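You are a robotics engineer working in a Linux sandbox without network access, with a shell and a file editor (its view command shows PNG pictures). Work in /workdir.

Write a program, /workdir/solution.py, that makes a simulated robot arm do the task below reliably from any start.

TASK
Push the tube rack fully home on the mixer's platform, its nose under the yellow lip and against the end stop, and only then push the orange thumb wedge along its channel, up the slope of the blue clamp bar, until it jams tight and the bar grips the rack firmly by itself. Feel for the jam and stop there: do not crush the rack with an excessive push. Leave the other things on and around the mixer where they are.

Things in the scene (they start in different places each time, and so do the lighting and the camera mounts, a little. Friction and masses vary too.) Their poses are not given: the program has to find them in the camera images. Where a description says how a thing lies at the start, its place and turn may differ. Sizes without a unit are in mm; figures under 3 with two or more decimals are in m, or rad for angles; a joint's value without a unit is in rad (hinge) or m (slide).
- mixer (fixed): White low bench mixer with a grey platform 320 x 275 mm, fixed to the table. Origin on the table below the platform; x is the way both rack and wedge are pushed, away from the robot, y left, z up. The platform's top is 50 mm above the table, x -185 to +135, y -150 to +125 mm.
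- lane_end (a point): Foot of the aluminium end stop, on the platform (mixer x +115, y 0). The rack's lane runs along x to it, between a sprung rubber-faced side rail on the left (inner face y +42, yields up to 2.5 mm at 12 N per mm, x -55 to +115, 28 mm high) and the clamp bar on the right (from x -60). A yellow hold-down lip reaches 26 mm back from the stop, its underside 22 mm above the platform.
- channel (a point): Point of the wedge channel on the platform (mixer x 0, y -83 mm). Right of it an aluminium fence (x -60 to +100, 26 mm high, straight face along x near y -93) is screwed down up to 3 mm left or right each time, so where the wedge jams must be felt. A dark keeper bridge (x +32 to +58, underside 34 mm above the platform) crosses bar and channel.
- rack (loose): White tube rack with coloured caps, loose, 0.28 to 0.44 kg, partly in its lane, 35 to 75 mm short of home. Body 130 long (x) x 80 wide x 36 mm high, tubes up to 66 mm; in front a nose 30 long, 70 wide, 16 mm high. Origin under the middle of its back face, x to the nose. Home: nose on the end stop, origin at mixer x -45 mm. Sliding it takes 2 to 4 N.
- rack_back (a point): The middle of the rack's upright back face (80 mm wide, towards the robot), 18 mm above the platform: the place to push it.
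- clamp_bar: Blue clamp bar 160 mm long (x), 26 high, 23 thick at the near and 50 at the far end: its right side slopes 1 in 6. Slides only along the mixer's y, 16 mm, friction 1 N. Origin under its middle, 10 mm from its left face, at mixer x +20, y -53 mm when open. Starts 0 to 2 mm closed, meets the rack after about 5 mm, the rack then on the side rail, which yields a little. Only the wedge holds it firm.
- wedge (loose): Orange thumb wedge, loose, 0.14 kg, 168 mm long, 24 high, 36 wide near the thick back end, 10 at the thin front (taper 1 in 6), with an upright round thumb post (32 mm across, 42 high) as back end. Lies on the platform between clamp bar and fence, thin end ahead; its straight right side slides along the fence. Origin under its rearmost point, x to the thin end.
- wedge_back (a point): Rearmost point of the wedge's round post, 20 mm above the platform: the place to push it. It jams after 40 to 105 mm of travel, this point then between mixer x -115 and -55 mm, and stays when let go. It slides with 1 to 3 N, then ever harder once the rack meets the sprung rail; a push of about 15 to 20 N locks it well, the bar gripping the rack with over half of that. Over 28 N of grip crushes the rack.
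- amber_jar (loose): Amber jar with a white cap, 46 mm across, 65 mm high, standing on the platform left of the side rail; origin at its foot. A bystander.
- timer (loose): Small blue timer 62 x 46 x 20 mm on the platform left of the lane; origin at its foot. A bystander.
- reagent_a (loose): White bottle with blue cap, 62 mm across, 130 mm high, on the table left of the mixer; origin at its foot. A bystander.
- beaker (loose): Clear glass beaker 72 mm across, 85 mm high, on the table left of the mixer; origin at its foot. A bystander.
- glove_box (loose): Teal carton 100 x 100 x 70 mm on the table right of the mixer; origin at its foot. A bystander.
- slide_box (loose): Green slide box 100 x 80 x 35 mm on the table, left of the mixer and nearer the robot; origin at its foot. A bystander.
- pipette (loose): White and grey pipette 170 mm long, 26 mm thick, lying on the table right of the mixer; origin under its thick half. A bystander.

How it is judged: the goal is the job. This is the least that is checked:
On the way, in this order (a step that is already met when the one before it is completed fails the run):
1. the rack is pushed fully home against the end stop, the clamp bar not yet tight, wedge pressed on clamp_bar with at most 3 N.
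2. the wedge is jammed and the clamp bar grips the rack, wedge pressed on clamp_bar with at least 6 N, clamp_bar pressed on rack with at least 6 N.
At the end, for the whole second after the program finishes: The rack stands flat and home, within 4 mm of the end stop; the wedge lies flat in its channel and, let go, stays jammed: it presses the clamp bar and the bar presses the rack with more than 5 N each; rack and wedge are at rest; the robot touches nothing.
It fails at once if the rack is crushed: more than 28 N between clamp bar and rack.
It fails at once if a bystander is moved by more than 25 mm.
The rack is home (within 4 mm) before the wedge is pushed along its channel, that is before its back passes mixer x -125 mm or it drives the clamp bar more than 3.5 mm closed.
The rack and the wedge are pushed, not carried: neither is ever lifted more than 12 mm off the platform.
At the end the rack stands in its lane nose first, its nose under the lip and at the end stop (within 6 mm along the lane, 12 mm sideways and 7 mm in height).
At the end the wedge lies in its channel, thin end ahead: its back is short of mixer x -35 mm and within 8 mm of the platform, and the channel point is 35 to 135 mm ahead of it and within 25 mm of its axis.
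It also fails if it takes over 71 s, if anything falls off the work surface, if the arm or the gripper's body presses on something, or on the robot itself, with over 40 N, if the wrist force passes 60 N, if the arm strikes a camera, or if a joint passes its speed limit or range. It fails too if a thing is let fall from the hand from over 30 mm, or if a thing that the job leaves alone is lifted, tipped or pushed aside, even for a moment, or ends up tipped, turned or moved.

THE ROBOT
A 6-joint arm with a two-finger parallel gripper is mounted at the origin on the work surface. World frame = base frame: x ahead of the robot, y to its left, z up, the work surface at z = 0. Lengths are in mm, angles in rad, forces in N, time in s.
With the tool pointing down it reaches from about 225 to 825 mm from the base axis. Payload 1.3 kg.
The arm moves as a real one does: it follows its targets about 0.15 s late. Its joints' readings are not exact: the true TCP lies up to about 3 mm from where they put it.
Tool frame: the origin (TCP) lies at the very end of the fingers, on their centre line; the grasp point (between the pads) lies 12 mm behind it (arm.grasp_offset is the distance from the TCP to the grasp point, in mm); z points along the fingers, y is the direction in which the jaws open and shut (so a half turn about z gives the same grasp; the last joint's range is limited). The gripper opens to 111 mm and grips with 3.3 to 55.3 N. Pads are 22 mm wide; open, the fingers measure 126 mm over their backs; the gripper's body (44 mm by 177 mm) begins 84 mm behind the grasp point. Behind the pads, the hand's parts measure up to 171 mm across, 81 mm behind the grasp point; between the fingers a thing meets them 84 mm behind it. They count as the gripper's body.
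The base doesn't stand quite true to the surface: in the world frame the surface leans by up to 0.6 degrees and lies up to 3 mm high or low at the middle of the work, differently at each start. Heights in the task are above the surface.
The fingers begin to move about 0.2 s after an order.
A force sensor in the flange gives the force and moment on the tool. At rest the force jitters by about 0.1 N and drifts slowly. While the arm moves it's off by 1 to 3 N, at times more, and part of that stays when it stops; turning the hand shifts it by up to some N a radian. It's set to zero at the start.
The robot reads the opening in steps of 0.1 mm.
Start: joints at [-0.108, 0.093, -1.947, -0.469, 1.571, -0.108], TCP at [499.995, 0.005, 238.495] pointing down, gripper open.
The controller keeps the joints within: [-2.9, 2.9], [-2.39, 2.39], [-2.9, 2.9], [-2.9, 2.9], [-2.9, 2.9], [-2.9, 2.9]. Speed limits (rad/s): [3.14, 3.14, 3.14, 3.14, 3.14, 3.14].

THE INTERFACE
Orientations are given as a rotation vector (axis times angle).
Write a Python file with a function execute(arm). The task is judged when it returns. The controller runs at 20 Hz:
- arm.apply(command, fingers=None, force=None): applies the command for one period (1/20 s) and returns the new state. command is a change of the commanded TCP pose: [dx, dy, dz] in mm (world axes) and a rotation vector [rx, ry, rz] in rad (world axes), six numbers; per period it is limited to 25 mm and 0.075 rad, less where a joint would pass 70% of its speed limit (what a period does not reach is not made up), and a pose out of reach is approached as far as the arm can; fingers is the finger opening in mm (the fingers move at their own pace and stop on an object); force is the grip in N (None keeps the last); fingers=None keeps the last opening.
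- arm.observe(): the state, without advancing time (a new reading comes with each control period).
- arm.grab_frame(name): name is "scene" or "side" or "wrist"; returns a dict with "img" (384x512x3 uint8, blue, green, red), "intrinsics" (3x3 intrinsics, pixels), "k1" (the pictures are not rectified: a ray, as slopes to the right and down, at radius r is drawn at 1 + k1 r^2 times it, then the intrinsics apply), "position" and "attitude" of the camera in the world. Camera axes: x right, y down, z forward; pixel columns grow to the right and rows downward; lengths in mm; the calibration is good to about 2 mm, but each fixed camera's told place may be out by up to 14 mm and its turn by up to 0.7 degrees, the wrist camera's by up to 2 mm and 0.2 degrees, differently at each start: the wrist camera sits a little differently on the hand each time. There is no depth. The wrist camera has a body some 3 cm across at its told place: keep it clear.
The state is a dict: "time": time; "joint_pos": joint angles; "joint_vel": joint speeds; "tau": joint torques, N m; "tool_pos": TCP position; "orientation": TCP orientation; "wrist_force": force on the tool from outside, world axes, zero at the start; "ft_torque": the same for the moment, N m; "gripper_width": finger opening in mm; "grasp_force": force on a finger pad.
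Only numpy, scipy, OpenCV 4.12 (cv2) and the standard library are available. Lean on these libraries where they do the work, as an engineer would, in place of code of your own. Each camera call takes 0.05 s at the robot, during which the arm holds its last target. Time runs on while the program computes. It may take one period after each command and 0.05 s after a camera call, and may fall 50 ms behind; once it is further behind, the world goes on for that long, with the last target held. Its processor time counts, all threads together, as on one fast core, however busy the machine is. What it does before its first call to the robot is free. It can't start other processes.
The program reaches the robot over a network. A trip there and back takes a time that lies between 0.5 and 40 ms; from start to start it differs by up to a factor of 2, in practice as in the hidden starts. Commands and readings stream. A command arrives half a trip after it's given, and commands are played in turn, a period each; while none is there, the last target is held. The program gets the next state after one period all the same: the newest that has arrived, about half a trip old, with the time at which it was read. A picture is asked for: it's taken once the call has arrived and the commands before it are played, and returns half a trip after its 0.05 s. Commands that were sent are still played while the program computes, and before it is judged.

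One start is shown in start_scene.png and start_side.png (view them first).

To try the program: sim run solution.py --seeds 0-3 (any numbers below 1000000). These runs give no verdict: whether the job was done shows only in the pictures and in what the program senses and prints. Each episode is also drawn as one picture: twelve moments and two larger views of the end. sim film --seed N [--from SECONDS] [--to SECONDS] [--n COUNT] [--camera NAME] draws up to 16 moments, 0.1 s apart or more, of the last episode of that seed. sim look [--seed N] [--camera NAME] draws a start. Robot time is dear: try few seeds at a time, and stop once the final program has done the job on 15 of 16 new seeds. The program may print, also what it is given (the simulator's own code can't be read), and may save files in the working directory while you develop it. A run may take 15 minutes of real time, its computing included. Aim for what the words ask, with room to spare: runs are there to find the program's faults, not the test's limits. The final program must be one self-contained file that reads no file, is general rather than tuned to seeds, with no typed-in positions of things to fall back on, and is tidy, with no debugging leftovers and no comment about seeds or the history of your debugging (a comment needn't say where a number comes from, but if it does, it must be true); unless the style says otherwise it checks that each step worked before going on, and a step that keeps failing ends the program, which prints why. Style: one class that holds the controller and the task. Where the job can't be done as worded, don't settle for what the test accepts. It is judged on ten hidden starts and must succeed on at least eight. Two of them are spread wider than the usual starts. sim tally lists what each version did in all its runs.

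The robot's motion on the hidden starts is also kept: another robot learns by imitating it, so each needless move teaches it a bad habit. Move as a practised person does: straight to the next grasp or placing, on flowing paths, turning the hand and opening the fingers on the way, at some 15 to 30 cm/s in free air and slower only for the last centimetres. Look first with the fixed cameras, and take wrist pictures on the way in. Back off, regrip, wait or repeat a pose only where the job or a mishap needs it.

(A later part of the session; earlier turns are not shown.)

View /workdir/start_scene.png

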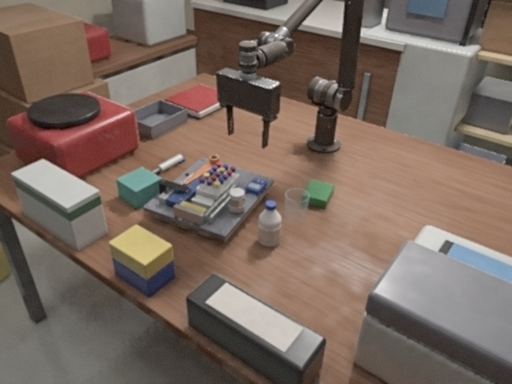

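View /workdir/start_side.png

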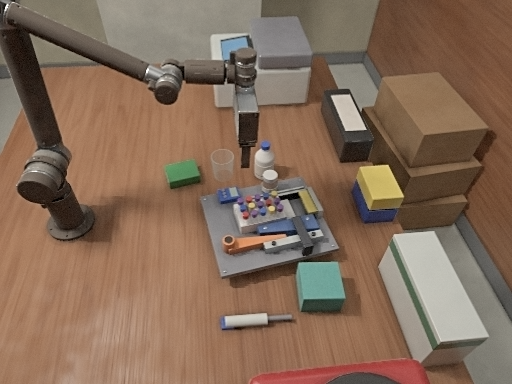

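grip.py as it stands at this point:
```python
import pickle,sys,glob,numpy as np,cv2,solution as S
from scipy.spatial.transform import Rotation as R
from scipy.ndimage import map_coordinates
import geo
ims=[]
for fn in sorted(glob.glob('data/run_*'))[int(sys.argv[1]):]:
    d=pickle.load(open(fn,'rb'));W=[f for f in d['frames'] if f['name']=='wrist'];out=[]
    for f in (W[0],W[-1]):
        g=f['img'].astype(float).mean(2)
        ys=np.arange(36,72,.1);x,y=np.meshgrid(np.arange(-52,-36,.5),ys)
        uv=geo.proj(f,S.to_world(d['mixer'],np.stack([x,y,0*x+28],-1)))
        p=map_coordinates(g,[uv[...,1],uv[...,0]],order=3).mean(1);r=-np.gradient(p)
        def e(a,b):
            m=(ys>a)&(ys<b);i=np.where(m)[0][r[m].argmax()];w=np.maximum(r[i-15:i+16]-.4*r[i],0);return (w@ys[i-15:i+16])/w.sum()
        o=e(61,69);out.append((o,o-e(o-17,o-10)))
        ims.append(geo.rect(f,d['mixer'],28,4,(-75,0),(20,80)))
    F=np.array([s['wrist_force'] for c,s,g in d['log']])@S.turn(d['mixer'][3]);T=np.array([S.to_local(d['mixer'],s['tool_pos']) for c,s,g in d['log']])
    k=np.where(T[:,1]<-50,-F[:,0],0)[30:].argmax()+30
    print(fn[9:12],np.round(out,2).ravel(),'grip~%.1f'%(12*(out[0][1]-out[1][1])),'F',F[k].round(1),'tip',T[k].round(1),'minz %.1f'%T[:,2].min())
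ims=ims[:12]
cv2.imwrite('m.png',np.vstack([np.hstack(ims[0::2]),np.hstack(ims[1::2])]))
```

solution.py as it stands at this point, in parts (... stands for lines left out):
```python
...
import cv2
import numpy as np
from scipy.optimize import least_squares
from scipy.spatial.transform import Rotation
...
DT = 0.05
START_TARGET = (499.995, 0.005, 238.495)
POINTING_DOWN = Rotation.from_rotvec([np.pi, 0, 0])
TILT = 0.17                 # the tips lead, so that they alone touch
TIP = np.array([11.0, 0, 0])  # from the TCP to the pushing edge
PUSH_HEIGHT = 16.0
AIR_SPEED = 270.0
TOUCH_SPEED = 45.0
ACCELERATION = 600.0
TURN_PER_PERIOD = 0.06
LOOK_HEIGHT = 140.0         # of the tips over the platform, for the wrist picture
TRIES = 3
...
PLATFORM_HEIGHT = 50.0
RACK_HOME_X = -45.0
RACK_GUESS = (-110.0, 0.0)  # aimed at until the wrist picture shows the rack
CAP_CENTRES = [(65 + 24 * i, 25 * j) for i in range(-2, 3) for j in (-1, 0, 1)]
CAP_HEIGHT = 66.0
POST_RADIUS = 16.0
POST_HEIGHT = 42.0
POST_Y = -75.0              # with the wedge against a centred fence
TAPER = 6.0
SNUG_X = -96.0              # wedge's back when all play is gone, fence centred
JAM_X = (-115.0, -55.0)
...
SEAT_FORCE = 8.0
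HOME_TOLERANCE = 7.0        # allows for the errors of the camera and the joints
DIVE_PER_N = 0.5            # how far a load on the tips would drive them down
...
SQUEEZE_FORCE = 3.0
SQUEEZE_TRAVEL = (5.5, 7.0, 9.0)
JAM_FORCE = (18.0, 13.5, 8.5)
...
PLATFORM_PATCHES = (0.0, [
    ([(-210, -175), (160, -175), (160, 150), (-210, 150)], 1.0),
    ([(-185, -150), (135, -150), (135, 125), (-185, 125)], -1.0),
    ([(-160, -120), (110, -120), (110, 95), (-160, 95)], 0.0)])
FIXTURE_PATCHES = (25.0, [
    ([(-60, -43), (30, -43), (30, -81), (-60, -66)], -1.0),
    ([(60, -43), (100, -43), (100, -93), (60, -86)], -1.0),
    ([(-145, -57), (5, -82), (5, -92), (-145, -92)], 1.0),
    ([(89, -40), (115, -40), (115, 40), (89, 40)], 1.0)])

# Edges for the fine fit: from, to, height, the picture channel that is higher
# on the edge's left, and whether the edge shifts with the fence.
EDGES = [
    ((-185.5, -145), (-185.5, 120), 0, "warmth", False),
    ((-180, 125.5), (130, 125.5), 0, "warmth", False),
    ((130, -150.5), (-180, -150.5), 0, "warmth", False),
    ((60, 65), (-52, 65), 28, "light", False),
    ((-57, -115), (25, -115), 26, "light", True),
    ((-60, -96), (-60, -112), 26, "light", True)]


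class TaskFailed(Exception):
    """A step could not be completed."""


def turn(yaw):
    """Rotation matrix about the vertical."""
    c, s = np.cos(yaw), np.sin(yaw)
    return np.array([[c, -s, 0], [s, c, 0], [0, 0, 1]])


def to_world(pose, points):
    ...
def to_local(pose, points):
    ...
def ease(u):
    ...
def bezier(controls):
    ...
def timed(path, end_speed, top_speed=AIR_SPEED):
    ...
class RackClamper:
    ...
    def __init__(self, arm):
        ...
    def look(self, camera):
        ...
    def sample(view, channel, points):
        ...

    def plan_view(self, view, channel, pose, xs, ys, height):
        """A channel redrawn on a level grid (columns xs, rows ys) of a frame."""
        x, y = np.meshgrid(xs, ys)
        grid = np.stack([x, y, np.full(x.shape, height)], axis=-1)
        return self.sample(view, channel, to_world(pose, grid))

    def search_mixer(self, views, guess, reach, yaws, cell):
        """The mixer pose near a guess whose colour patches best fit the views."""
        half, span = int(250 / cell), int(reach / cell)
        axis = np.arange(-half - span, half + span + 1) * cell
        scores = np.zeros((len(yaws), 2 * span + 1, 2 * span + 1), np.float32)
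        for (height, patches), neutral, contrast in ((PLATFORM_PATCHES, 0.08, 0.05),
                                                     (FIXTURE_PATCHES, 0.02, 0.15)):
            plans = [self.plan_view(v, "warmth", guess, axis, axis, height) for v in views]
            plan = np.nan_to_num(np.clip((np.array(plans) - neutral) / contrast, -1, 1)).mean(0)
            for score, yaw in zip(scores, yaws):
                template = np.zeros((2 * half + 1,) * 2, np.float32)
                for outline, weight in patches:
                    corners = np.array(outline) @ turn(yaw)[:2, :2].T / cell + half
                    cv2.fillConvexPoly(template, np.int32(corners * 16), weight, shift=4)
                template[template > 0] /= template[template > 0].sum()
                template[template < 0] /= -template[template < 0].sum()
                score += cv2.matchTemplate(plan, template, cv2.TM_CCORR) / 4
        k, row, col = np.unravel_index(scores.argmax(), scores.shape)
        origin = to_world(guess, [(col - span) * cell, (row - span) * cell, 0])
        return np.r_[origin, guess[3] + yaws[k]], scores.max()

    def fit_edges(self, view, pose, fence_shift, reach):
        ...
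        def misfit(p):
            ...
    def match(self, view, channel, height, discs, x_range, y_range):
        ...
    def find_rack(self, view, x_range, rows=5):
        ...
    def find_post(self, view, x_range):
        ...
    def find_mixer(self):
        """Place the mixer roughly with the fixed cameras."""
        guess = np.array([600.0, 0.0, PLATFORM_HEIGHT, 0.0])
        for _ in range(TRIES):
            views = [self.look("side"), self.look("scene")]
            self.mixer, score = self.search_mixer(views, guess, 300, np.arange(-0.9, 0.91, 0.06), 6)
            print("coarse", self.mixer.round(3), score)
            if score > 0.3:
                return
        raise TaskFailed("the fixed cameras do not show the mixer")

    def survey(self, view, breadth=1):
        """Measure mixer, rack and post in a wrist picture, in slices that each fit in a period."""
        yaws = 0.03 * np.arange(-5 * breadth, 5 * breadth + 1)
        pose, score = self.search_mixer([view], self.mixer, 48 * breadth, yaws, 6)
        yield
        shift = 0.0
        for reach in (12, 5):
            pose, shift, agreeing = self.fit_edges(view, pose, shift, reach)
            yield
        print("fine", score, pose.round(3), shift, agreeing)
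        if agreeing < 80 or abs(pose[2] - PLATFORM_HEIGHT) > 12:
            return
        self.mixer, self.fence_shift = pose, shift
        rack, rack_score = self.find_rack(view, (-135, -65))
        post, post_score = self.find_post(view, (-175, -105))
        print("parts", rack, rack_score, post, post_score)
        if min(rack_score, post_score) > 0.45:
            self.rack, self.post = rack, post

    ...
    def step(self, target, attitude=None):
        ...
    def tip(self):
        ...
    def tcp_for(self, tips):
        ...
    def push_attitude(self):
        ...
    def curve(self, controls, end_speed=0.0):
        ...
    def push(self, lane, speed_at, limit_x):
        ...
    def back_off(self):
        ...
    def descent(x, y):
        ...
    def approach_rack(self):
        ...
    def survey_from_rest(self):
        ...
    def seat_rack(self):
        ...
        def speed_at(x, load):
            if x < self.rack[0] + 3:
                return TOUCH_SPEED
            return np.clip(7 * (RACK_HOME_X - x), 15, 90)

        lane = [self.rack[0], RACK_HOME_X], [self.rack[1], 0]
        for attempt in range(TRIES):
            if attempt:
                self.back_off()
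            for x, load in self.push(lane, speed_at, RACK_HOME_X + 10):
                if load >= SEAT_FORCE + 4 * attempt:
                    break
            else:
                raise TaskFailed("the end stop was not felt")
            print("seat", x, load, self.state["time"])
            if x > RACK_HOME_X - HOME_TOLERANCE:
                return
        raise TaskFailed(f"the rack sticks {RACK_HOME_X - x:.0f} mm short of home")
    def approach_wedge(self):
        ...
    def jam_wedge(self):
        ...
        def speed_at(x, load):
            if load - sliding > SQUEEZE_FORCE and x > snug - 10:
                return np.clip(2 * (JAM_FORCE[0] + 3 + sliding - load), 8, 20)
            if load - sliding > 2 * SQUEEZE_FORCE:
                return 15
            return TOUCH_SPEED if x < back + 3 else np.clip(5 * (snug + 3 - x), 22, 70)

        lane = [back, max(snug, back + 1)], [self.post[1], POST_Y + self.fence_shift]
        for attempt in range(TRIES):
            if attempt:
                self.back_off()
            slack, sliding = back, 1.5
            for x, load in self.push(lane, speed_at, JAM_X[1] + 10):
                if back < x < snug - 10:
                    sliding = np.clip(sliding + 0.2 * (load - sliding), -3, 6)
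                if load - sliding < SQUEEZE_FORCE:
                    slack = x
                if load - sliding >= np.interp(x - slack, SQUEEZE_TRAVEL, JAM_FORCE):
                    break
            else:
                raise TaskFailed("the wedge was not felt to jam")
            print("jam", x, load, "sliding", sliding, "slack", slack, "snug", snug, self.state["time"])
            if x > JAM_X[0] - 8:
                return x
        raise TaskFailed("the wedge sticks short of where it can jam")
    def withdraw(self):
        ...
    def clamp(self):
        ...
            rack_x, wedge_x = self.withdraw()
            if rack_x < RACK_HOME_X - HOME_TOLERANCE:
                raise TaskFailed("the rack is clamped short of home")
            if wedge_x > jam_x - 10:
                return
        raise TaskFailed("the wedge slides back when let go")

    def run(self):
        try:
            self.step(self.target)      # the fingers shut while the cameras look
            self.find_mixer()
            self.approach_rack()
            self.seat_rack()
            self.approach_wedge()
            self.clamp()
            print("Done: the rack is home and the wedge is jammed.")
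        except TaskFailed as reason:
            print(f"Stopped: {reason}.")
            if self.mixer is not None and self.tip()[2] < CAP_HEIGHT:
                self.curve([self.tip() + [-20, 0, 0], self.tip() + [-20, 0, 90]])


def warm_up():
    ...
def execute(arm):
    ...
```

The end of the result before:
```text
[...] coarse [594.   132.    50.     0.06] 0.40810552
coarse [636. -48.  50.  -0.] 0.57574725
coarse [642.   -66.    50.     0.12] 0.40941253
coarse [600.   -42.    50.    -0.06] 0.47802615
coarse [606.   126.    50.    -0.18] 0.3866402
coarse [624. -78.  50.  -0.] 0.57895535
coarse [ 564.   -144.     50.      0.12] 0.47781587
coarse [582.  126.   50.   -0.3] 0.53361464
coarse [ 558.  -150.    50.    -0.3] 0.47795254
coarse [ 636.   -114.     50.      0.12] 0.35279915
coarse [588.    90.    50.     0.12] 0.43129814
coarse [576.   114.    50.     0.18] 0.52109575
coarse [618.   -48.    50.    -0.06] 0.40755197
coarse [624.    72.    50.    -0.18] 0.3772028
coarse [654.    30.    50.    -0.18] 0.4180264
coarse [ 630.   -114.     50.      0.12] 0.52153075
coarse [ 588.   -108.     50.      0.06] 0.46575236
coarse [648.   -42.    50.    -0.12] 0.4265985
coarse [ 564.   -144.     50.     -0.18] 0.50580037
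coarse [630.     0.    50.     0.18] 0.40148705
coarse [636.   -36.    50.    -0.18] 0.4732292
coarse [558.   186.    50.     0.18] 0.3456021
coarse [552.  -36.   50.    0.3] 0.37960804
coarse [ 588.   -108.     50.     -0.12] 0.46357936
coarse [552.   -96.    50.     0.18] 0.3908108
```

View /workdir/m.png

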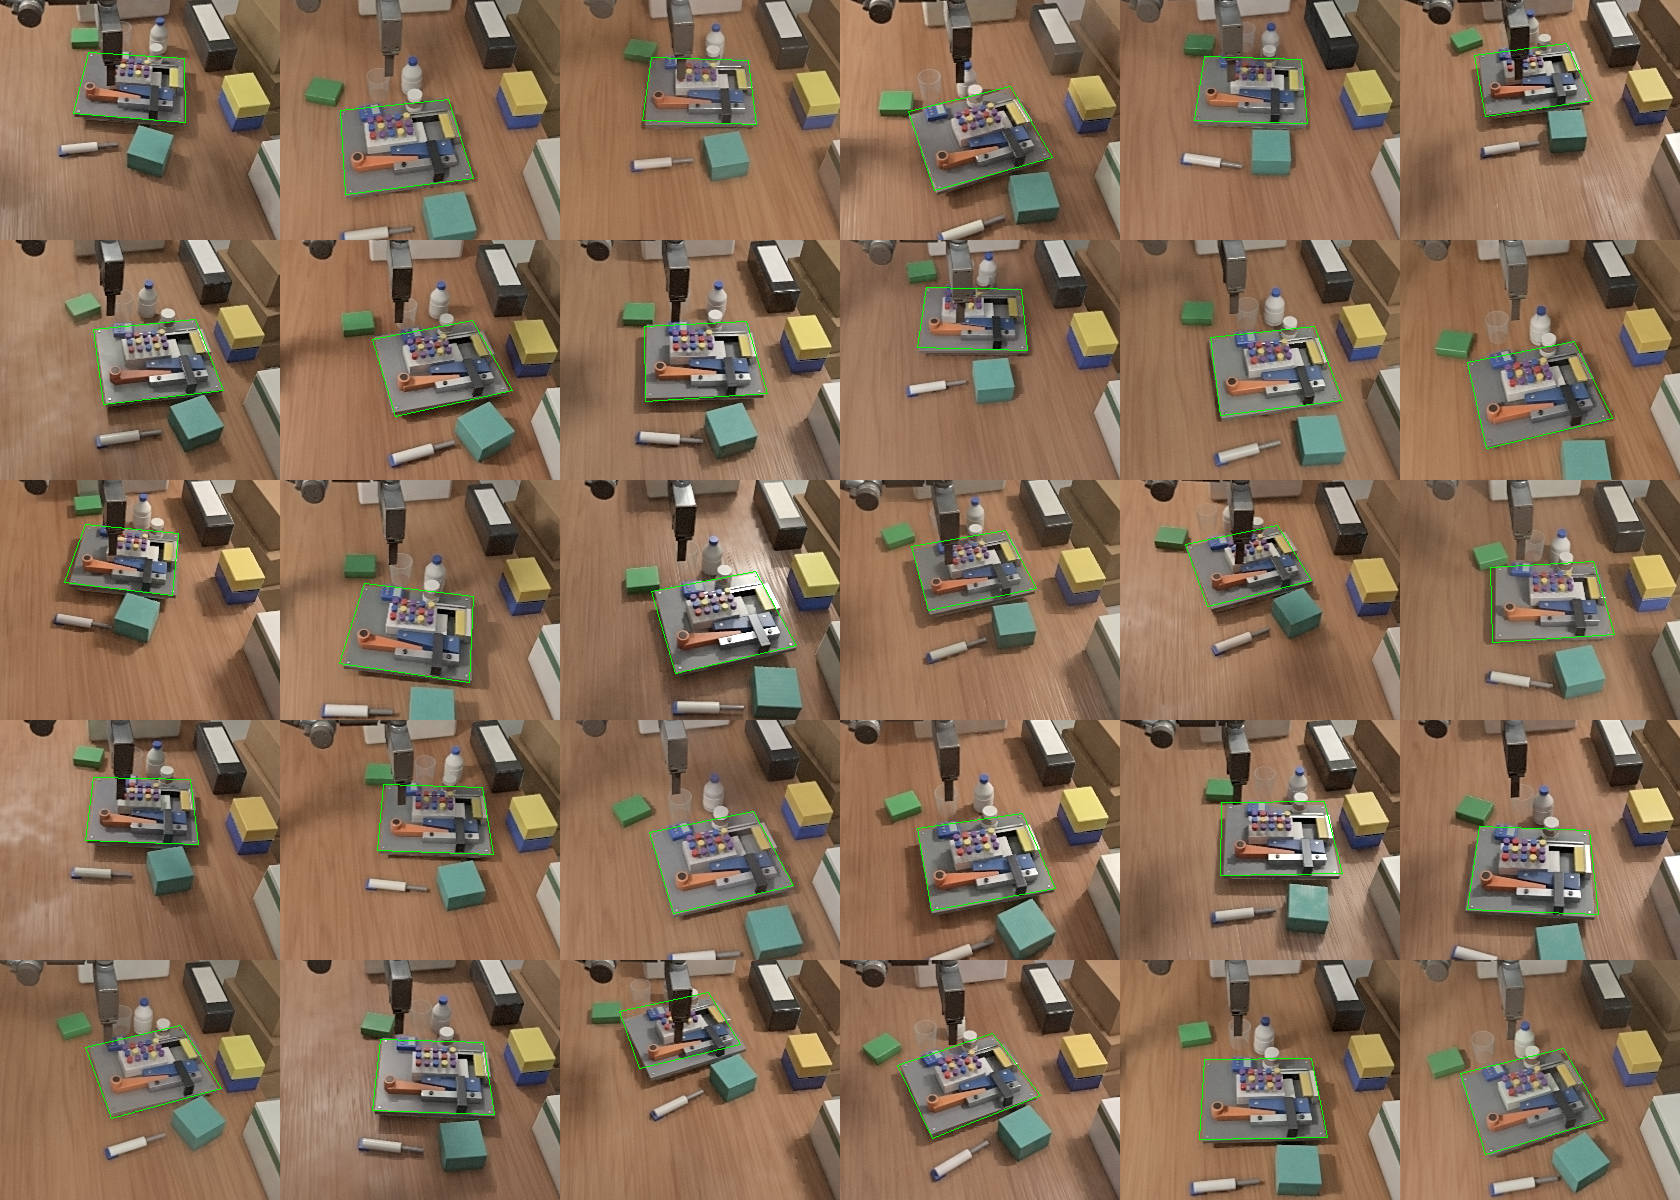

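```bash
cd /workdir; sed -i 's/if score > 0.3:/if score > 0.22:/' solution.py; sh mkdev2.sh; sim run dev.py --seeds 126,114,113,119,112 | grep -v -E 'drawn|data/'; python3 grip.py 7
python3 - <<'E'
import pickle,glob,numpy as np,cv2
I=[]
for fn in sorted(glob.glob('data/run_*'))[7:]:
    W=[f['img'] for f in pickle.load(open(fn,'rb'))['frames'] if f['name']=='wrist'];I.append(np.vstack(W[:2]))
cv2.imwrite('m2.png',cv2.resize(np.hstack(I),None,fx=.78,fy=.78,interpolation=cv2.INTER_AREA))
E
```

View /workdir/m2.png

```text
seed 126: ran (10.58 s, 0.1 s of it while the program computed)
  peaks (forces smoothed over 0.04 s; joint_speed as a share of its limit): {'wrist_N': 18.81, 'joint_speed': 0.33}
  printed:
    coarse [5.64e+02 1.86e+02 5.00e+01 2.40e-01] 0.5171041
    fine 0.44184977 [5.63059e+02 1.74609e+02 5.35880e+01 2.69000e-01] -2.292299297881042 165
    parts [-103.    1.] 0.8539949059486389 [-148.  -75.] 0.6950811147689819
    seat -46.01468559771712 8.718807416477988 3.3417
    jam -78.66577110785256 17.204693620259462 sliding 1.9972682813842404 slack -85.69057098280202 snug -82.24620421271375 7.0417
    end [-47.  -1.] 0.8661234974861145 [-80. -79.] 0.6848976612091064
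    Done: the rack is home and the wedge is jammed.
seed 114: ran (10.42 s, 0.17 s of it while the program computed)
  peaks (forces smoothed over 0.04 s; joint_speed as a share of its limit): {'wrist_N': 17.87, 'joint_speed': 0.3}
  printed:
    coarse [ 6.24e+02 -9.00e+01  5.00e+01  1.20e-01] 0.5184104
    fine 0.4860392 [ 6.27776e+02 -9.80850e+01  5.16430e+01  1.15000e-01] 1.3651232318215725 183
    parts [-115.    1.] 0.8778740763664246 [-149.  -72.] 0.6882911324501038
    seat -45.7180339363222 10.280054595503941 3.3917
    jam -98.59465455001423 17.01054338573547 sliding 1.2213387332569394 slack -104.94541865760672 snug -104.19073939092944 6.8417
    end [-48.   1.] 0.8410147428512573 [-100.  -73.] 0.7138761281967163
    Done: the rack is home and the wedge is jammed.
seed 113: ran (10.19 s, 0.07 s of it while the program computed)
  peaks (forces smoothed over 0.04 s; joint_speed as a share of its limit): {'wrist_N': 17.38, 'joint_speed': 0.34}
  printed:
    coarse [ 5.64e+02 -1.26e+02  5.00e+01 -2.40e-01] 0.59082973
    fine 0.49784237 [ 5.70080e+02 -1.21863e+02  5.31880e+01 -2.58000e-01] -2.3801267131201587 202
    parts [-93.   0.] 0.8600196838378906 [-145.  -76.] 0.8673210740089417
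    seat -46.80150768105116 8.335052633161903 3.0083
    jam -79.19535857135797 15.220452710034376 sliding 0.6112535846864361 slack -85.87990827297646 snug -81.71923972127905 6.6083
    end [-45.   2.] 0.8609362840652466 [-78. -77.] 0.7611078023910522
    Done: the rack is home and the wedge is jammed.
seed 119: ran (10.57 s, 0.07 s of it while the program computed)
  peaks (forces smoothed over 0.04 s; joint_speed as a share of its limit): {'wrist_N': 19.52, 'joint_speed': 0.29}
  printed:
    coarse [ 6.42e+02  7.80e+01  5.00e+01 -2.40e-01] 0.4056623
    fine 0.49551117 [ 6.41488e+02  6.41050e+01  5.15750e+01 -2.03000e-01] -2.602564761046614 197
    parts [-94.   0.] 0.857791543006897 [-138.  -77.] 0.8306821584701538
    seat -42.69162793003857 9.360554896899762 3.2583
    jam -72.01121763483013 18.3276498107421 sliding 1.4563902869496572 slack -78.32019529763343 snug -80.38461143372032 6.9583
    end [-45.   2.] 0.8554075956344604 [-76. -78.] 0.7112962603569031
    Done: the rack is home and the wedge is jammed.
seed 112: ran (10.16 s)
  peaks (forces smoothed over 0.04 s; joint_speed as a share of its limit): {'wrist_N': 17.16, 'joint_speed': 0.33}
  printed:
    coarse [ 6.06e+02  1.02e+02  5.00e+01 -3.00e-01] 0.5981431
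    fine 0.526777 [ 5.98160e+02  1.14535e+02  4.92130e+01 -2.70000e-01] 0.1675690314890457 188
    parts [-90.   0.] 0.8476774096488953 [-142.  -73.] 0.671721875667572
    seat -45.585103274047775 9.804789393557842 3.1333
    jam -92.64513250269204 17.377843536739963 sliding 2.078686216618682 slack -99.1908505666244 snug -97.00541418893427 6.6833
    end [-47.   2.] 0.8151941299438477 [-93. -75.] 0.6808013916015625
    Done: the rack is home and the wedge is jammed.
5 run
007 [66.05 14.14 65.53 12.24] grip~22.7 F [-18.   4.   5.] tip [-109.4  -73.8   15.5] minz 12.7
008 [65.94 14.1  65.75 12.6 ] grip~18.0 F [-17.2   0.1   4.5] tip [-89.9 -77.4  14.7] minz 13.4
009 [66.34 13.47 62.95 12.5 ] grip~11.7 F [-18.7   0.8   5. ] tip [-89.4 -77.3  15.5] minz 13.3
010 [65.26 13.79 65.31 12.9 ] grip~10.7 F [-18.7  -1.5   7.7] tip [-83.  -77.1  15.1] minz 12.7
011 [65.25 13.53 65.26 12.6 ] grip~11.1 F [-16.6   0.6   3.4] tip [-103.6  -73.7   14.7] minz 13.1
```

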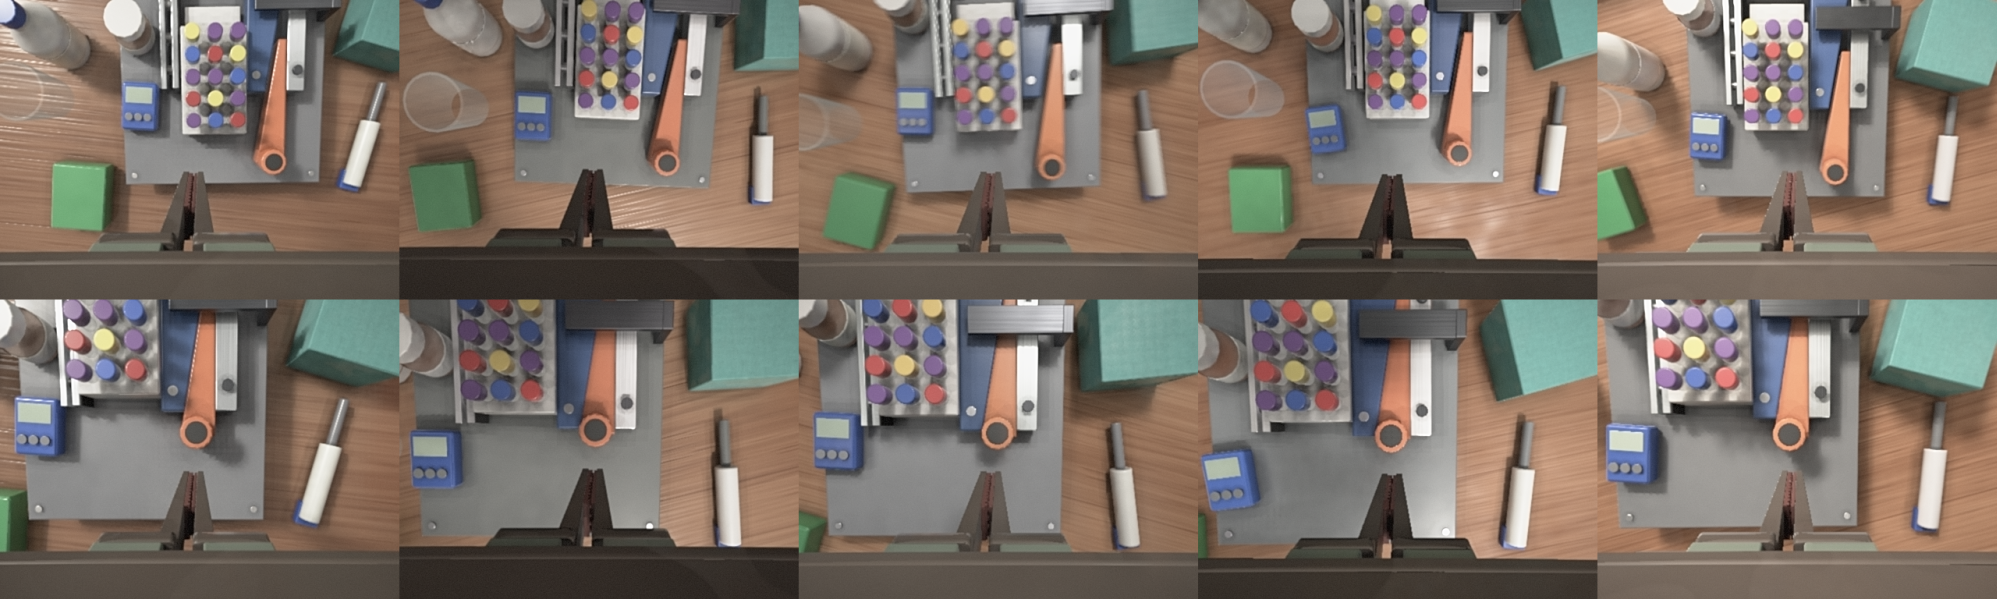

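```bash
cd /workdir; python3 - <<'E'
import re
s=open('solution.py').read()
s=re.sub(r'\n +print\("(coarse|fine|parts|seat|jam|end)".*','',s)
s=s.replace('''class TaskFailed(Exception):
    """A step could not be completed."""


''','').replace("TaskFailed","RuntimeError")
s=s.replace("        guess = np.array([600.0, 0.0, PLATFORM_HEIGHT, 0.0])\n","        centre = np.array([WORK_RADIUS, 0.0, PLATFORM_HEIGHT, 0.0])\n        yaws = 0.06 * np.arange(-15, 16)\n")
s=s.replace("self.search_mixer(views, guess, 300, np.arange(-0.9, 0.91, 0.06), 6)","self.search_mixer(views, centre, 300, yaws)")
s=s.replace("pose, score = self.search_mixer([view], self.mixer, 48 * breadth, yaws, 6)","pose, _ = self.search_mixer([view], self.mixer, 48 * breadth, yaws)")
s=s.replace("reach, yaws, cell):","reach, yaws, cell=6):")
s=s.replace("WORK_RADIUS","SEARCH_AHEAD").replace("TRIES = 3\n","TRIES = 3\n\n# Sight\nSEARCH_AHEAD = 600.0        # middle of the stretch of table that is searched\nGOOD_MATCH = 0.45\n")
s=s.replace("> 0.45","> GOOD_MATCH").replace("< 0.45","< GOOD_MATCH")
s=s.replace('''            print("Done: the rack is home and the wedge is jammed.")''','''            print("Done: the rack is home and the wedge is jammed.")''')
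s=s.replace('''            if x > JAM_X[0] - 8:
''','''            if x > JAM_X[0] - 8:
                print(f"Wedge jammed: {load:.0f} N, after {x - slack:.1f} mm of squeeze.")
''')
s=s.replace('''            if x > RACK_HOME_X - HOME_TOLERANCE:
''','''            if x > RACK_HOME_X - HOME_TOLERANCE:
                print(f"End stop felt: {load:.0f} N, {x - RACK_HOME_X:+.1f} mm from where it was seen.")
''')
s=s.replace("# Edges for the fine fit: from, to, height, the picture channel that is higher\n# on the edge's left, and whether the edge shifts with the fence.","# Edges for the fine fit (three of the platform, one of the rail, two of the fence):\n# from, to, height, the picture channel that is higher on the edge's left, and\n# whether the edge shifts with the fence.")
s=s.replace("    def run(self):\n",'    def run(self):\n        """Do the job, or say why not and stand clear."""\n')
open('solution.py','w').write(s)
E
cat solution.py; cp solution.py rec.py; cat >> rec.py <<'E'

class Forced(RackClamper):
    n=0
    def survey(self,view,breadth=1):
        self.n+=1
        if self.n==1:
            yield
            self.mixer=self.mixer+[35,-45,0,0.15]
            return
        yield from super().survey(view,breadth)
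    def seat_rack(self):
        global HOME_TOLERANCE
        HOME_TOLERANCE=-20; super().seat_rack(); 
    def back_off(self):
        global HOME_TOLERANCE
        HOME_TOLERANCE=7; super().back_off()
    w=0
    def jam_wedge(self):
        self.w+=1
        if self.w==1:
            for x,l in self.push(([-200,0],[self.post[1]]*2),lambda x,l:45,-130): pass
            return -90
        return super().jam_wedge()
def execute(arm):
    warm_up(); Forced(arm).run()
E
sim run rec.py --seeds 5
```

```text
"""Push the tube rack home on the mixer, then jam the thumb wedge by feel.

The fixed cameras find the mixer roughly. A wrist picture taken on the way in
fixes the mixer, the rack and the wedge's post. Both are then pushed with the
tips of the shut fingers, and each push is ended by the wrist force.

Units are mm, rad, N and s. The mixer frame used here has z = 0 on the platform.
"""
import cv2
import numpy as np
from scipy.optimize import least_squares
from scipy.spatial.transform import Rotation

# Robot
DT = 0.05
START_TARGET = (499.995, 0.005, 238.495)
POINTING_DOWN = Rotation.from_rotvec([np.pi, 0, 0])
TILT = 0.17                 # the tips lead, so that they alone touch
TIP = np.array([11.0, 0, 0])  # from the TCP to the pushing edge
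PUSH_HEIGHT = 16.0
AIR_SPEED = 270.0
TOUCH_SPEED = 45.0
ACCELERATION = 600.0
TURN_PER_PERIOD = 0.06
LOOK_HEIGHT = 140.0         # of the tips over the platform, for the wrist picture
TRIES = 3

# Sight
SEARCH_AHEAD = 600.0        # middle of the stretch of table that is searched
GOOD_MATCH = 0.45

# Mixer, rack and wedge
PLATFORM_HEIGHT = 50.0
RACK_HOME_X = -45.0
RACK_GUESS = (-110.0, 0.0)  # aimed at until the wrist picture shows the rack
CAP_CENTRES = [(65 + 24 * i, 25 * j) for i in range(-2, 3) for j in (-1, 0, 1)]
CAP_HEIGHT = 66.0
POST_RADIUS = 16.0
POST_HEIGHT = 42.0
POST_Y = -75.0              # with the wedge against a centred fence
TAPER = 6.0
SNUG_X = -96.0              # wedge's back when all play is gone, fence centred
JAM_X = (-115.0, -55.0)

# Feel
SEAT_FORCE = 8.0
HOME_TOLERANCE = 7.0        # allows for the errors of the camera and the joints
DIVE_PER_N = 0.5            # how far a load on the tips would drive them down
# The wedge's forces are counted over what it takes to slide it. The force that
# counts as jammed falls with the travel since the squeeze began: each mm adds
# about 2 N of grip, so a slippery wedge must be given less push.
SQUEEZE_FORCE = 3.0
SQUEEZE_TRAVEL = (5.5, 7.0, 9.0)
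JAM_FORCE = (18.0, 13.5, 8.5)

# Patches for the rough search: height, then (outline, weight) painted in turn.
# A positive weight expects a warm colour, a negative one grey or blue.
PLATFORM_PATCHES = (0.0, [
    ([(-210, -175), (160, -175), (160, 150), (-210, 150)], 1.0),
    ([(-185, -150), (135, -150), (135, 125), (-185, 125)], -1.0),
    ([(-160, -120), (110, -120), (110, 95), (-160, 95)], 0.0)])
FIXTURE_PATCHES = (25.0, [
    ([(-60, -43), (30, -43), (30, -81), (-60, -66)], -1.0),
    ([(60, -43), (100, -43), (100, -93), (60, -86)], -1.0),
    ([(-145, -57), (5, -82), (5, -92), (-145, -92)], 1.0),
    ([(89, -40), (115, -40), (115, 40), (89, 40)], 1.0)])

# Edges for the fine fit (three of the platform, one of the rail, two of the fence):
# from, to, height, the picture channel that is higher on the edge's left, and
# whether the edge shifts with the fence.
EDGES = [
    ((-185.5, -145), (-185.5, 120), 0, "warmth", False),
    ((-180, 125.5), (130, 125.5), 0, "warmth", False),
    ((130, -150.5), (-180, -150.5), 0, "warmth", False),
    ((60, 65), (-52, 65), 28, "light", False),
    ((-57, -115), (25, -115), 26, "light", True),
    ((-60, -96), (-60, -112), 26, "light", True)]


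def turn(yaw):
    """Rotation matrix about the vertical."""
    c, s = np.cos(yaw), np.sin(yaw)
    return np.array([[c, -s, 0], [s, c, 0], [0, 0, 1]])


def to_world(pose, points):
    """Points of a frame with pose (x, y, z, yaw), in the world."""
    return np.asarray(points, float) @ turn(pose[3]).T + pose[:3]


def to_local(pose, points):
    """World points in the frame with pose (x, y, z, yaw)."""
    return (np.asarray(points, float) - pose[:3]) @ turn(pose[3])


def ease(u):
    """Smooth step from 0 to 1."""
    u = np.clip(u, 0.0, 1.0)
    return u * u * (3 - 2 * u)


def bezier(controls):
    """Closely spaced points of a Bezier curve."""
    u = np.linspace(0, 1, 80)[:, None, None]
    points = np.asarray(controls, float)[None]
    while points.shape[1] > 1:
        points = (1 - u) * points[:, :-1] + u * points[:, 1:]
    return points[:, 0]


def timed(path, end_speed, top_speed=AIR_SPEED):
    """One point per period along a path, from rest, easing off in bends."""
    chords = np.diff(path, axis=0)
    ds = np.maximum(np.linalg.norm(chords, axis=1), 1e-6)
    bend = np.linalg.norm(np.diff(chords / ds[:, None], axis=0), axis=1) / ds[1:]
    v = np.minimum(top_speed, np.sqrt(ACCELERATION / (bend + 1e-9)))
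    v = np.r_[0.0, v, end_speed]
    for i in range(len(ds)):
        v[i + 1] = min(v[i + 1], np.sqrt(v[i] ** 2 + 2 * ACCELERATION * ds[i]))
    for i in reversed(range(len(ds))):
        v[i] = min(v[i], np.sqrt(v[i + 1] ** 2 + 2 * ACCELERATION * ds[i]))
    t = np.r_[0.0, np.cumsum(2 * ds / (v[:-1] + v[1:]))]
    ticks = np.linspace(0, t[-1], int(np.ceil(t[-1] / DT)) + 1)[1:]
    return np.stack([np.interp(ticks, t, axis) for axis in path.T], axis=1)


class RackClamper:
    """The arm's controller, its eyes and the task."""

    def __init__(self, arm):
        self.arm = arm
        self.state = None
        self.target = np.array(START_TARGET)
        self.attitude = POINTING_DOWN
        self.forces = []
        self.mixer = None       # pose (x, y, z, yaw) in the world
        self.fence_shift = 0.0
        self.rack = None        # (x, y) of the back face, mixer frame
        self.post = None        # (x, y) of the post's axis, mixer frame

    # ------------------------------------------------------------- pictures

    def look(self, camera):
        """Take a picture and add its colour channels, NaN where the hand is."""
        view = self.arm.grab_frame(camera)
        view["axes"] = Rotation.from_rotvec(view["attitude"]).as_matrix()
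        b, g, r = cv2.split(cv2.GaussianBlur(view["img"].astype(np.float32), (0, 0), 0.7))
        total = b + g + r + 30
        view["warmth"] = (r - b) / total
        view["colour"] = np.minimum(np.hypot(r - g, g - b) / total, 0.12)
        view["orange"] = 2 * r - b
        view["light"] = np.log(total) / 4
        if camera == "wrist":
            for channel in ("warmth", "colour", "orange", "light"):
                view[channel][298:] = np.nan
                fingers = np.array([(230, 216), (268, 216), (290, 300), (196, 300)])
                cv2.fillConvexPoly(view[channel], fingers, np.nan)
        return view

    @staticmethod
    def sample(view, channel, points):
        """A channel's values at a 2-D array of world points, NaN where unseen."""
        rays = (points - view["position"]) @ view["axes"]
        slopes = rays[..., :2] / rays[..., 2:]
        slopes *= 1 + view["k1"] * np.sum(slopes ** 2, axis=-1, keepdims=True)
        k = view["intrinsics"]
        pixels = (slopes * np.diag(k)[:2] + k[:2, 2]).astype(np.float32)
        return cv2.remap(view[channel], pixels, None, cv2.INTER_LINEAR, borderValue=np.nan)

    def plan_view(self, view, channel, pose, xs, ys, height):
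        """A channel redrawn on a level grid (columns xs, rows ys) of a frame."""
        x, y = np.meshgrid(xs, ys)
        grid = np.stack([x, y, np.full(x.shape, height)], axis=-1)
        return self.sample(view, channel, to_world(pose, grid))

    def search_mixer(self, views, guess, reach, yaws, cell=6):
        """The mixer pose near a guess whose colour patches best fit the views."""
        half, span = int(250 / cell), int(reach / cell)
        axis = np.arange(-half - span, half + span + 1) * cell
        scores = np.zeros((len(yaws), 2 * span + 1, 2 * span + 1), np.float32)
        for (height, patches), neutral, contrast in ((PLATFORM_PATCHES, 0.08, 0.05),
                                                     (FIXTURE_PATCHES, 0.02, 0.15)):
            plans = [self.plan_view(v, "warmth", guess, axis, axis, height) for v in views]
            plan = np.nan_to_num(np.clip((np.array(plans) - neutral) / contrast, -1, 1)).mean(0)
            for score, yaw in zip(scores, yaws):
                template = np.zeros((2 * half + 1,) * 2, np.float32)
                for outline, weight in patches:
                    corners = np.array(outline) @ turn(yaw)[:2, :2].T / cell + half
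                    cv2.fillConvexPoly(template, np.int32(corners * 16), weight, shift=4)
                template[template > 0] /= template[template > 0].sum()
                template[template < 0] /= -template[template < 0].sum()
                score += cv2.matchTemplate(plan, template, cv2.TM_CCORR) / 4
        k, row, col = np.unravel_index(scores.argmax(), scores.shape)
        origin = to_world(guess, [(col - span) * cell, (row - span) * cell, 0])
        return np.r_[origin, guess[3] + yaws[k]], scores.max()

    def fit_edges(self, view, pose, fence_shift, reach):
        """Refine the mixer pose and the fence's shift; count the edge points that agree."""
        offsets = np.arange(-reach, reach + 0.1, 0.5)
        found = []
        for start, end, height, channel, on_fence in EDGES:
            start, end = np.array([*start, height]), np.array([*end, height])
            length = np.linalg.norm(end - start)
            normal = np.cross([0, 0, 1], end - start) / length
            marks = np.linspace(start, end, int(length / 4) + 1)
            shift = np.array([0, fence_shift * on_fence, 0])
            combs = to_world(pose, (marks + shift)[:, None] + offsets[:, None] * normal)
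            profiles = self.sample(view, channel, combs)
            rise = profiles[:, 6:] - profiles[:, :-6]
            for mark, comb, row in zip(marks, combs, rise):
                if row.max() > 0.025:
                    found.append([*comb[row.argmax() + 3], *mark, *normal, on_fence])
        if len(found) < 40:
            return pose, fence_shift, 0
        points, marks, normals, on_fence = np.split(np.array(found), [3, 6, 9], axis=1)
        rays = points - view["position"]

        def misfit(p):
            depth = (p[2] + marks[:, 2:] - view["position"][2]) / rays[:, 2:]
            local = to_local(p, view["position"] + depth * rays) - on_fence * [0, p[4], 0]
            priors = [(p[2] - PLATFORM_HEIGHT) / 10, p[4] / 10]
            return np.r_[np.sum((local - marks) * normals, axis=1), priors]

        fit = least_squares(misfit, np.r_[pose, fence_shift], x_scale=[1, 1, 1, 0.01, 1],
                            loss="soft_l1", f_scale=0.5, max_nfev=12)
        return fit.x[:4], fit.x[4], int(np.sum(np.abs(fit.fun) < 1.2))

    def match(self, view, channel, height, discs, x_range, y_range):
        """Where on the mixer a pattern of discs (x, y, radius, value) fits best, and how well."""
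        discs = np.array(discs, float)
        low = (discs[:, :2] - discs[:, 2:3]).min(0) - 3
        high = (discs[:, :2] + discs[:, 2:3]).max(0) + 3
        x, y = np.meshgrid(np.arange(low[0], high[0] + 1), np.arange(low[1], high[1] + 1))
        template = np.zeros(x.shape, np.float32)
        for cx, cy, radius, value in discs:
            template[np.hypot(x - cx, y - cy) <= radius] = value
        xs = np.arange(x_range[0] + low[0], x_range[1] + high[0] + 1)
        ys = np.arange(y_range[0] + low[1], y_range[1] + high[1] + 1)
        plan = np.nan_to_num(self.plan_view(view, channel, self.mixer, xs, ys, height))
        scores = cv2.matchTemplate(plan, template, cv2.TM_CCOEFF_NORMED)
        _, best, _, (col, row) = cv2.minMaxLoc(scores)
        return np.array([x_range[0] + col, y_range[0] + row], float), best

    def find_rack(self, view, x_range, rows=5):
        """The rack's back, from the rearmost rows of caps and the bare strip behind them."""
        caps = [(-5, 0, 0, 0)] + [(x, y, 8.5, 1) for x, y in CAP_CENTRES[:3 * rows]]
        return self.match(view, "colour", CAP_HEIGHT, caps, x_range, (-10, 10))

    def find_post(self, view, x_range):
        """The post's axis, from its top: an orange ring round a dark disc."""
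        ring = [(0, 0, POST_RADIUS, 1), (0, 0, 10.5, -0.6)]
        return self.match(view, "orange", POST_HEIGHT, ring, x_range, (-95, -55))

    def find_mixer(self):
        """Place the mixer roughly with the fixed cameras."""
        centre = np.array([SEARCH_AHEAD, 0.0, PLATFORM_HEIGHT, 0.0])
        yaws = 0.06 * np.arange(-15, 16)
        for _ in range(TRIES):
            views = [self.look("side"), self.look("scene")]
            self.mixer, score = self.search_mixer(views, centre, 300, yaws)
            if score > 0.22:
                return
        raise RuntimeError("the fixed cameras do not show the mixer")

    def survey(self, view, breadth=1):
        """Measure mixer, rack and post in a wrist picture, in slices that each fit in a period."""
        yaws = 0.03 * np.arange(-5 * breadth, 5 * breadth + 1)
        pose, _ = self.search_mixer([view], self.mixer, 48 * breadth, yaws)
        yield
        shift = 0.0
        for reach in (12, 5):
            pose, shift, agreeing = self.fit_edges(view, pose, shift, reach)
            yield
        if agreeing < 80 or abs(pose[2] - PLATFORM_HEIGHT) > 12:
            return
        self.mixer, self.fence_shift = pose, shift
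        rack, rack_score = self.find_rack(view, (-135, -65))
        post, post_score = self.find_post(view, (-175, -105))
        if min(rack_score, post_score) > GOOD_MATCH:
            self.rack, self.post = rack, post

    # --------------------------------------------------------------- motion

    def step(self, target, attitude=None):
        """Run one period towards a world target, the fingers shut."""
        swing = np.zeros(3) if attitude is None else (attitude * self.attitude.inv()).as_rotvec()
        swing *= TURN_PER_PERIOD / max(np.linalg.norm(swing), TURN_PER_PERIOD)
        self.state = self.arm.apply(np.r_[target - self.target, swing], fingers=0, force=30)
        self.target = np.array(target)
        self.attitude = Rotation.from_rotvec(swing) * self.attitude
        self.forces.append(np.array(self.state["wrist_force"]))

    def tip(self):
        """Where the fingers' pushing edge is, in the mixer frame."""
        return to_local(self.mixer, self.state["tool_pos"]) + TIP

    def tcp_for(self, tips):
        """World TCP positions that put the pushing edge at mixer-frame points."""
        return to_world(self.mixer, np.asarray(tips) - TIP)

    def push_attitude(self):
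        return Rotation.from_euler("yz", [-TILT, self.mixer[3]]) * POINTING_DOWN

    def curve(self, controls, end_speed=0.0):
        """Move the tips from where they are along a curve with mixer-frame control points."""
        for point in timed(bezier(self.tcp_for([self.tip(), *controls])), end_speed):
            self.step(point, self.push_attitude())

    def push(self, lane, speed_at, limit_x):
        """Push along the mixer's x, yielding the tips' x and the load on them each period.

        The arm gives under load and its tips dive and stray, so the target is
        raised while they press down and is steered back onto the lane.
        """
        free = np.median(self.forces[-8:], axis=0)
        x = (to_local(self.mixer, self.target) + TIP)[0]
        speed, aside, lift = TOUCH_SPEED, 0.0, 0.0
        for _ in range(int(10 / DT)):
            force = (self.forces[-1] - free) @ turn(self.mixer[3])
            load, tip = -force[0], self.tip()
            if tip[0] > limit_x or np.linalg.norm(force) > 30:
                return
            yield tip[0], load
            if load > 4:
                aside = np.clip(aside + 0.15 * (np.interp(tip[0], *lane) - tip[1]), -5, 5)
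                lift = np.clip(lift + 0.08 * (force[2] - 0.15 * load), -4, 8)
            speed = min(speed_at(x, load), speed + ACCELERATION * DT)
            x += speed * DT
            z = PUSH_HEIGHT + lift + DIVE_PER_N * max(load - 3, 0)
            self.step(self.tcp_for([x, np.interp(x, *lane) + aside, z]), self.push_attitude())

    def back_off(self):
        """Let go and take a new run at the same spot."""
        x, y, _ = self.tip()
        self.curve([(x - 20, y, PUSH_HEIGHT)])
        self.curve([(x - 8, y, PUSH_HEIGHT)], TOUCH_SPEED)

    # ----------------------------------------------------------------- task

    @staticmethod
    def descent(x, y):
        """Control points that come down behind a face at (x, y) and level out towards it."""
        return [(x - 32, y, LOOK_HEIGHT), (x - 32, y, PUSH_HEIGHT + 10),
                (x - 28, y, PUSH_HEIGHT), (x - 5, y, PUSH_HEIGHT)]

    def approach_rack(self):
        """Swoop down behind the rack, correcting the path from a wrist picture on the way."""
        above = (RACK_GUESS[0] - 32, RACK_GUESS[1], LOOK_HEIGHT + 30)
        path = bezier([self.target, *self.tcp_for([above, above, *self.descent(*RACK_GUESS)])])
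        swing = (self.push_attitude() * POINTING_DOWN.inv()).as_rotvec()
        for speed in np.linspace(AIR_SPEED, 60, 8):
            points = timed(path, TOUCH_SPEED, speed)
            shot = int(np.argmax(points[:, 2] < self.mixer[2] + LOOK_HEIGHT))
            if (shot + 2) * TURN_PER_PERIOD > 1.5 * np.linalg.norm(swing):
                break
        for k, point in enumerate(points[:shot], 1):
            self.step(point, Rotation.from_rotvec(swing * ease(k / shot)) * POINTING_DOWN)
        ahead = list(points[shot:])
        for _ in self.survey(self.look("wrist")):
            self.step(ahead.pop(0))
        if self.rack is None:
            self.survey_from_rest()
            self.curve(self.descent(*self.rack)[1:], TOUCH_SPEED)
            return
        correction = self.tcp_for(self.descent(*self.rack)[-1]) - path[-1]
        for k, point in enumerate(ahead, 1):
            self.step(point + ease(k / (0.7 * len(ahead))) * correction, self.push_attitude())

    def survey_from_rest(self):
        """Look again, from higher and searching wider, when the picture on the way in was not clear."""
        for attempt in range(TRIES):
            self.curve([(RACK_GUESS[0] - 25, RACK_GUESS[1], LOOK_HEIGHT + 20 + 40 * attempt)])
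            for _ in range(6):
                self.step(self.target, self.push_attitude())
            for _ in self.survey(self.look("wrist"), breadth=3):
                pass
            if self.rack is not None:
                return
        raise RuntimeError("the wrist camera does not show the mixer, the rack and the wedge")

    def seat_rack(self):
        """Slide the rack up its lane until the end stop is felt where it should be."""
        def speed_at(x, load):
            if x < self.rack[0] + 3:
                return TOUCH_SPEED
            return np.clip(7 * (RACK_HOME_X - x), 15, 90)

        lane = [self.rack[0], RACK_HOME_X], [self.rack[1], 0]
        for attempt in range(TRIES):
            if attempt:
                self.back_off()
            for x, load in self.push(lane, speed_at, RACK_HOME_X + 10):
                if load >= SEAT_FORCE + 4 * attempt:
                    break
            else:
                raise RuntimeError("the end stop was not felt")
            if x > RACK_HOME_X - HOME_TOLERANCE:
                print(f"End stop felt: {load:.0f} N, {x - RACK_HOME_X:+.1f} mm from where it was seen.")
                return
        raise RuntimeError(f"the rack sticks {RACK_HOME_X - x:.0f} mm short of home")

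    def approach_wedge(self):
        """Draw back from the rack and swing round behind the post."""
        lane_y, z = self.tip()[1], PUSH_HEIGHT
        x, y = self.post[0] - POST_RADIUS, self.post[1]
        self.curve([(x + 10, lane_y, z + 10), (x - 30, lane_y - 10, z + 10),
                    (x - 32, y, z), (x - 28, y, z), (x - 5, y, z)], TOUCH_SPEED)

    def jam_wedge(self):
        """Slide the wedge up its channel until it is felt to jam; return the tips' x there."""
        back = self.post[0] - POST_RADIUS
        snug = SNUG_X - TAPER * self.fence_shift

        def speed_at(x, load):
            if load - sliding > SQUEEZE_FORCE and x > snug - 10:
                return np.clip(2 * (JAM_FORCE[0] + 3 + sliding - load), 8, 20)
            if load - sliding > 2 * SQUEEZE_FORCE:
                return 15
            return TOUCH_SPEED if x < back + 3 else np.clip(5 * (snug + 3 - x), 22, 70)

        lane = [back, max(snug, back + 1)], [self.post[1], POST_Y + self.fence_shift]
        for attempt in range(TRIES):
            if attempt:
                self.back_off()
            slack, sliding = back, 1.5
            for x, load in self.push(lane, speed_at, JAM_X[1] + 10):
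                if back < x < snug - 10:
                    sliding = np.clip(sliding + 0.2 * (load - sliding), -3, 6)
                if load - sliding < SQUEEZE_FORCE:
                    slack = x
                if load - sliding >= np.interp(x - slack, SQUEEZE_TRAVEL, JAM_FORCE):
                    break
            else:
                raise RuntimeError("the wedge was not felt to jam")
            if x > JAM_X[0] - 8:
                print(f"Wedge jammed: {load:.0f} N, after {x - slack:.1f} mm of squeeze.")
                return x
        raise RuntimeError("the wedge sticks short of where it can jam")

    def withdraw(self):
        """Let go, rise clear and measure where the rack's back and the post are left."""
        x, y, z = self.tip()
        self.curve([(x - 22, y, z), (x - 16, y, z + 40), (x - 10, y, z + 95)])
        view = self.look("wrist")
        rack, rack_score = self.find_rack(view, (-75, -35), rows=2)
        self.post, post_score = self.find_post(view, (-150, -30))
        if min(rack_score, post_score) < GOOD_MATCH:
            raise RuntimeError("the last picture does not show the rack and the wedge")
        return rack[0], self.post[0] - POST_RADIUS

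    def clamp(self):
        """Jam the wedge, let go and see that it stays and that the rack is still home."""
        for attempt in range(TRIES):
            if attempt:
                self.curve(self.descent(self.post[0] - POST_RADIUS, self.post[1])[1:], TOUCH_SPEED)
            jam_x = self.jam_wedge()
            rack_x, wedge_x = self.withdraw()
            if rack_x < RACK_HOME_X - HOME_TOLERANCE:
                raise RuntimeError("the rack is clamped short of home")
            if wedge_x > jam_x - 10:
                return
        raise RuntimeError("the wedge slides back when let go")

    def run(self):
        """Do the job, or say why not and stand clear."""
        try:
            self.step(self.target)      # the fingers shut while the cameras look
            self.find_mixer()
            self.approach_rack()
            self.seat_rack()
            self.approach_wedge()
            self.clamp()
            print("Done: the rack is home and the wedge is jammed.")
        except RuntimeError as reason:
            print(f"Stopped: {reason}.")
            if self.mixer is not None and self.tip()[2] < CAP_HEIGHT:
                self.curve([self.tip() + [-20, 0, 0], self.tip() + [-20, 0, 90]])


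def warm_up():
    """Have the libraries load their code before the robot's clock starts."""
    cv2.setNumThreads(1)
    blank = cv2.GaussianBlur(np.ones((384, 512, 3), np.float32), (0, 0), 0.7)
    plan = cv2.remap(cv2.split(blank)[0], blank[:180, :180, :2].copy(), None, cv2.INTER_LINEAR)
    cv2.matchTemplate(plan, plan[:80, :80], cv2.TM_CCOEFF_NORMED)
    least_squares(lambda p: p - 1, np.zeros(5), loss="soft_l1")


def execute(arm):
    warm_up()
    RackClamper(arm).run()
seed 5: ran (13.39 s, 0.07 s of it while the program computed)
  peaks (forces smoothed over 0.04 s; joint_speed as a share of its limit): {'wrist_N': 22.73, 'joint_speed': 0.3}
  printed:
    End stop felt: 14 N, -2.0 mm from where it was seen.
    Wedge jammed: 17 N, after 6.8 mm of squeeze.
    Done: the rack is home and the wedge is jammed.
seed 5 drawn, picture: /workdir/pics/film_14_5.png
1 run
```

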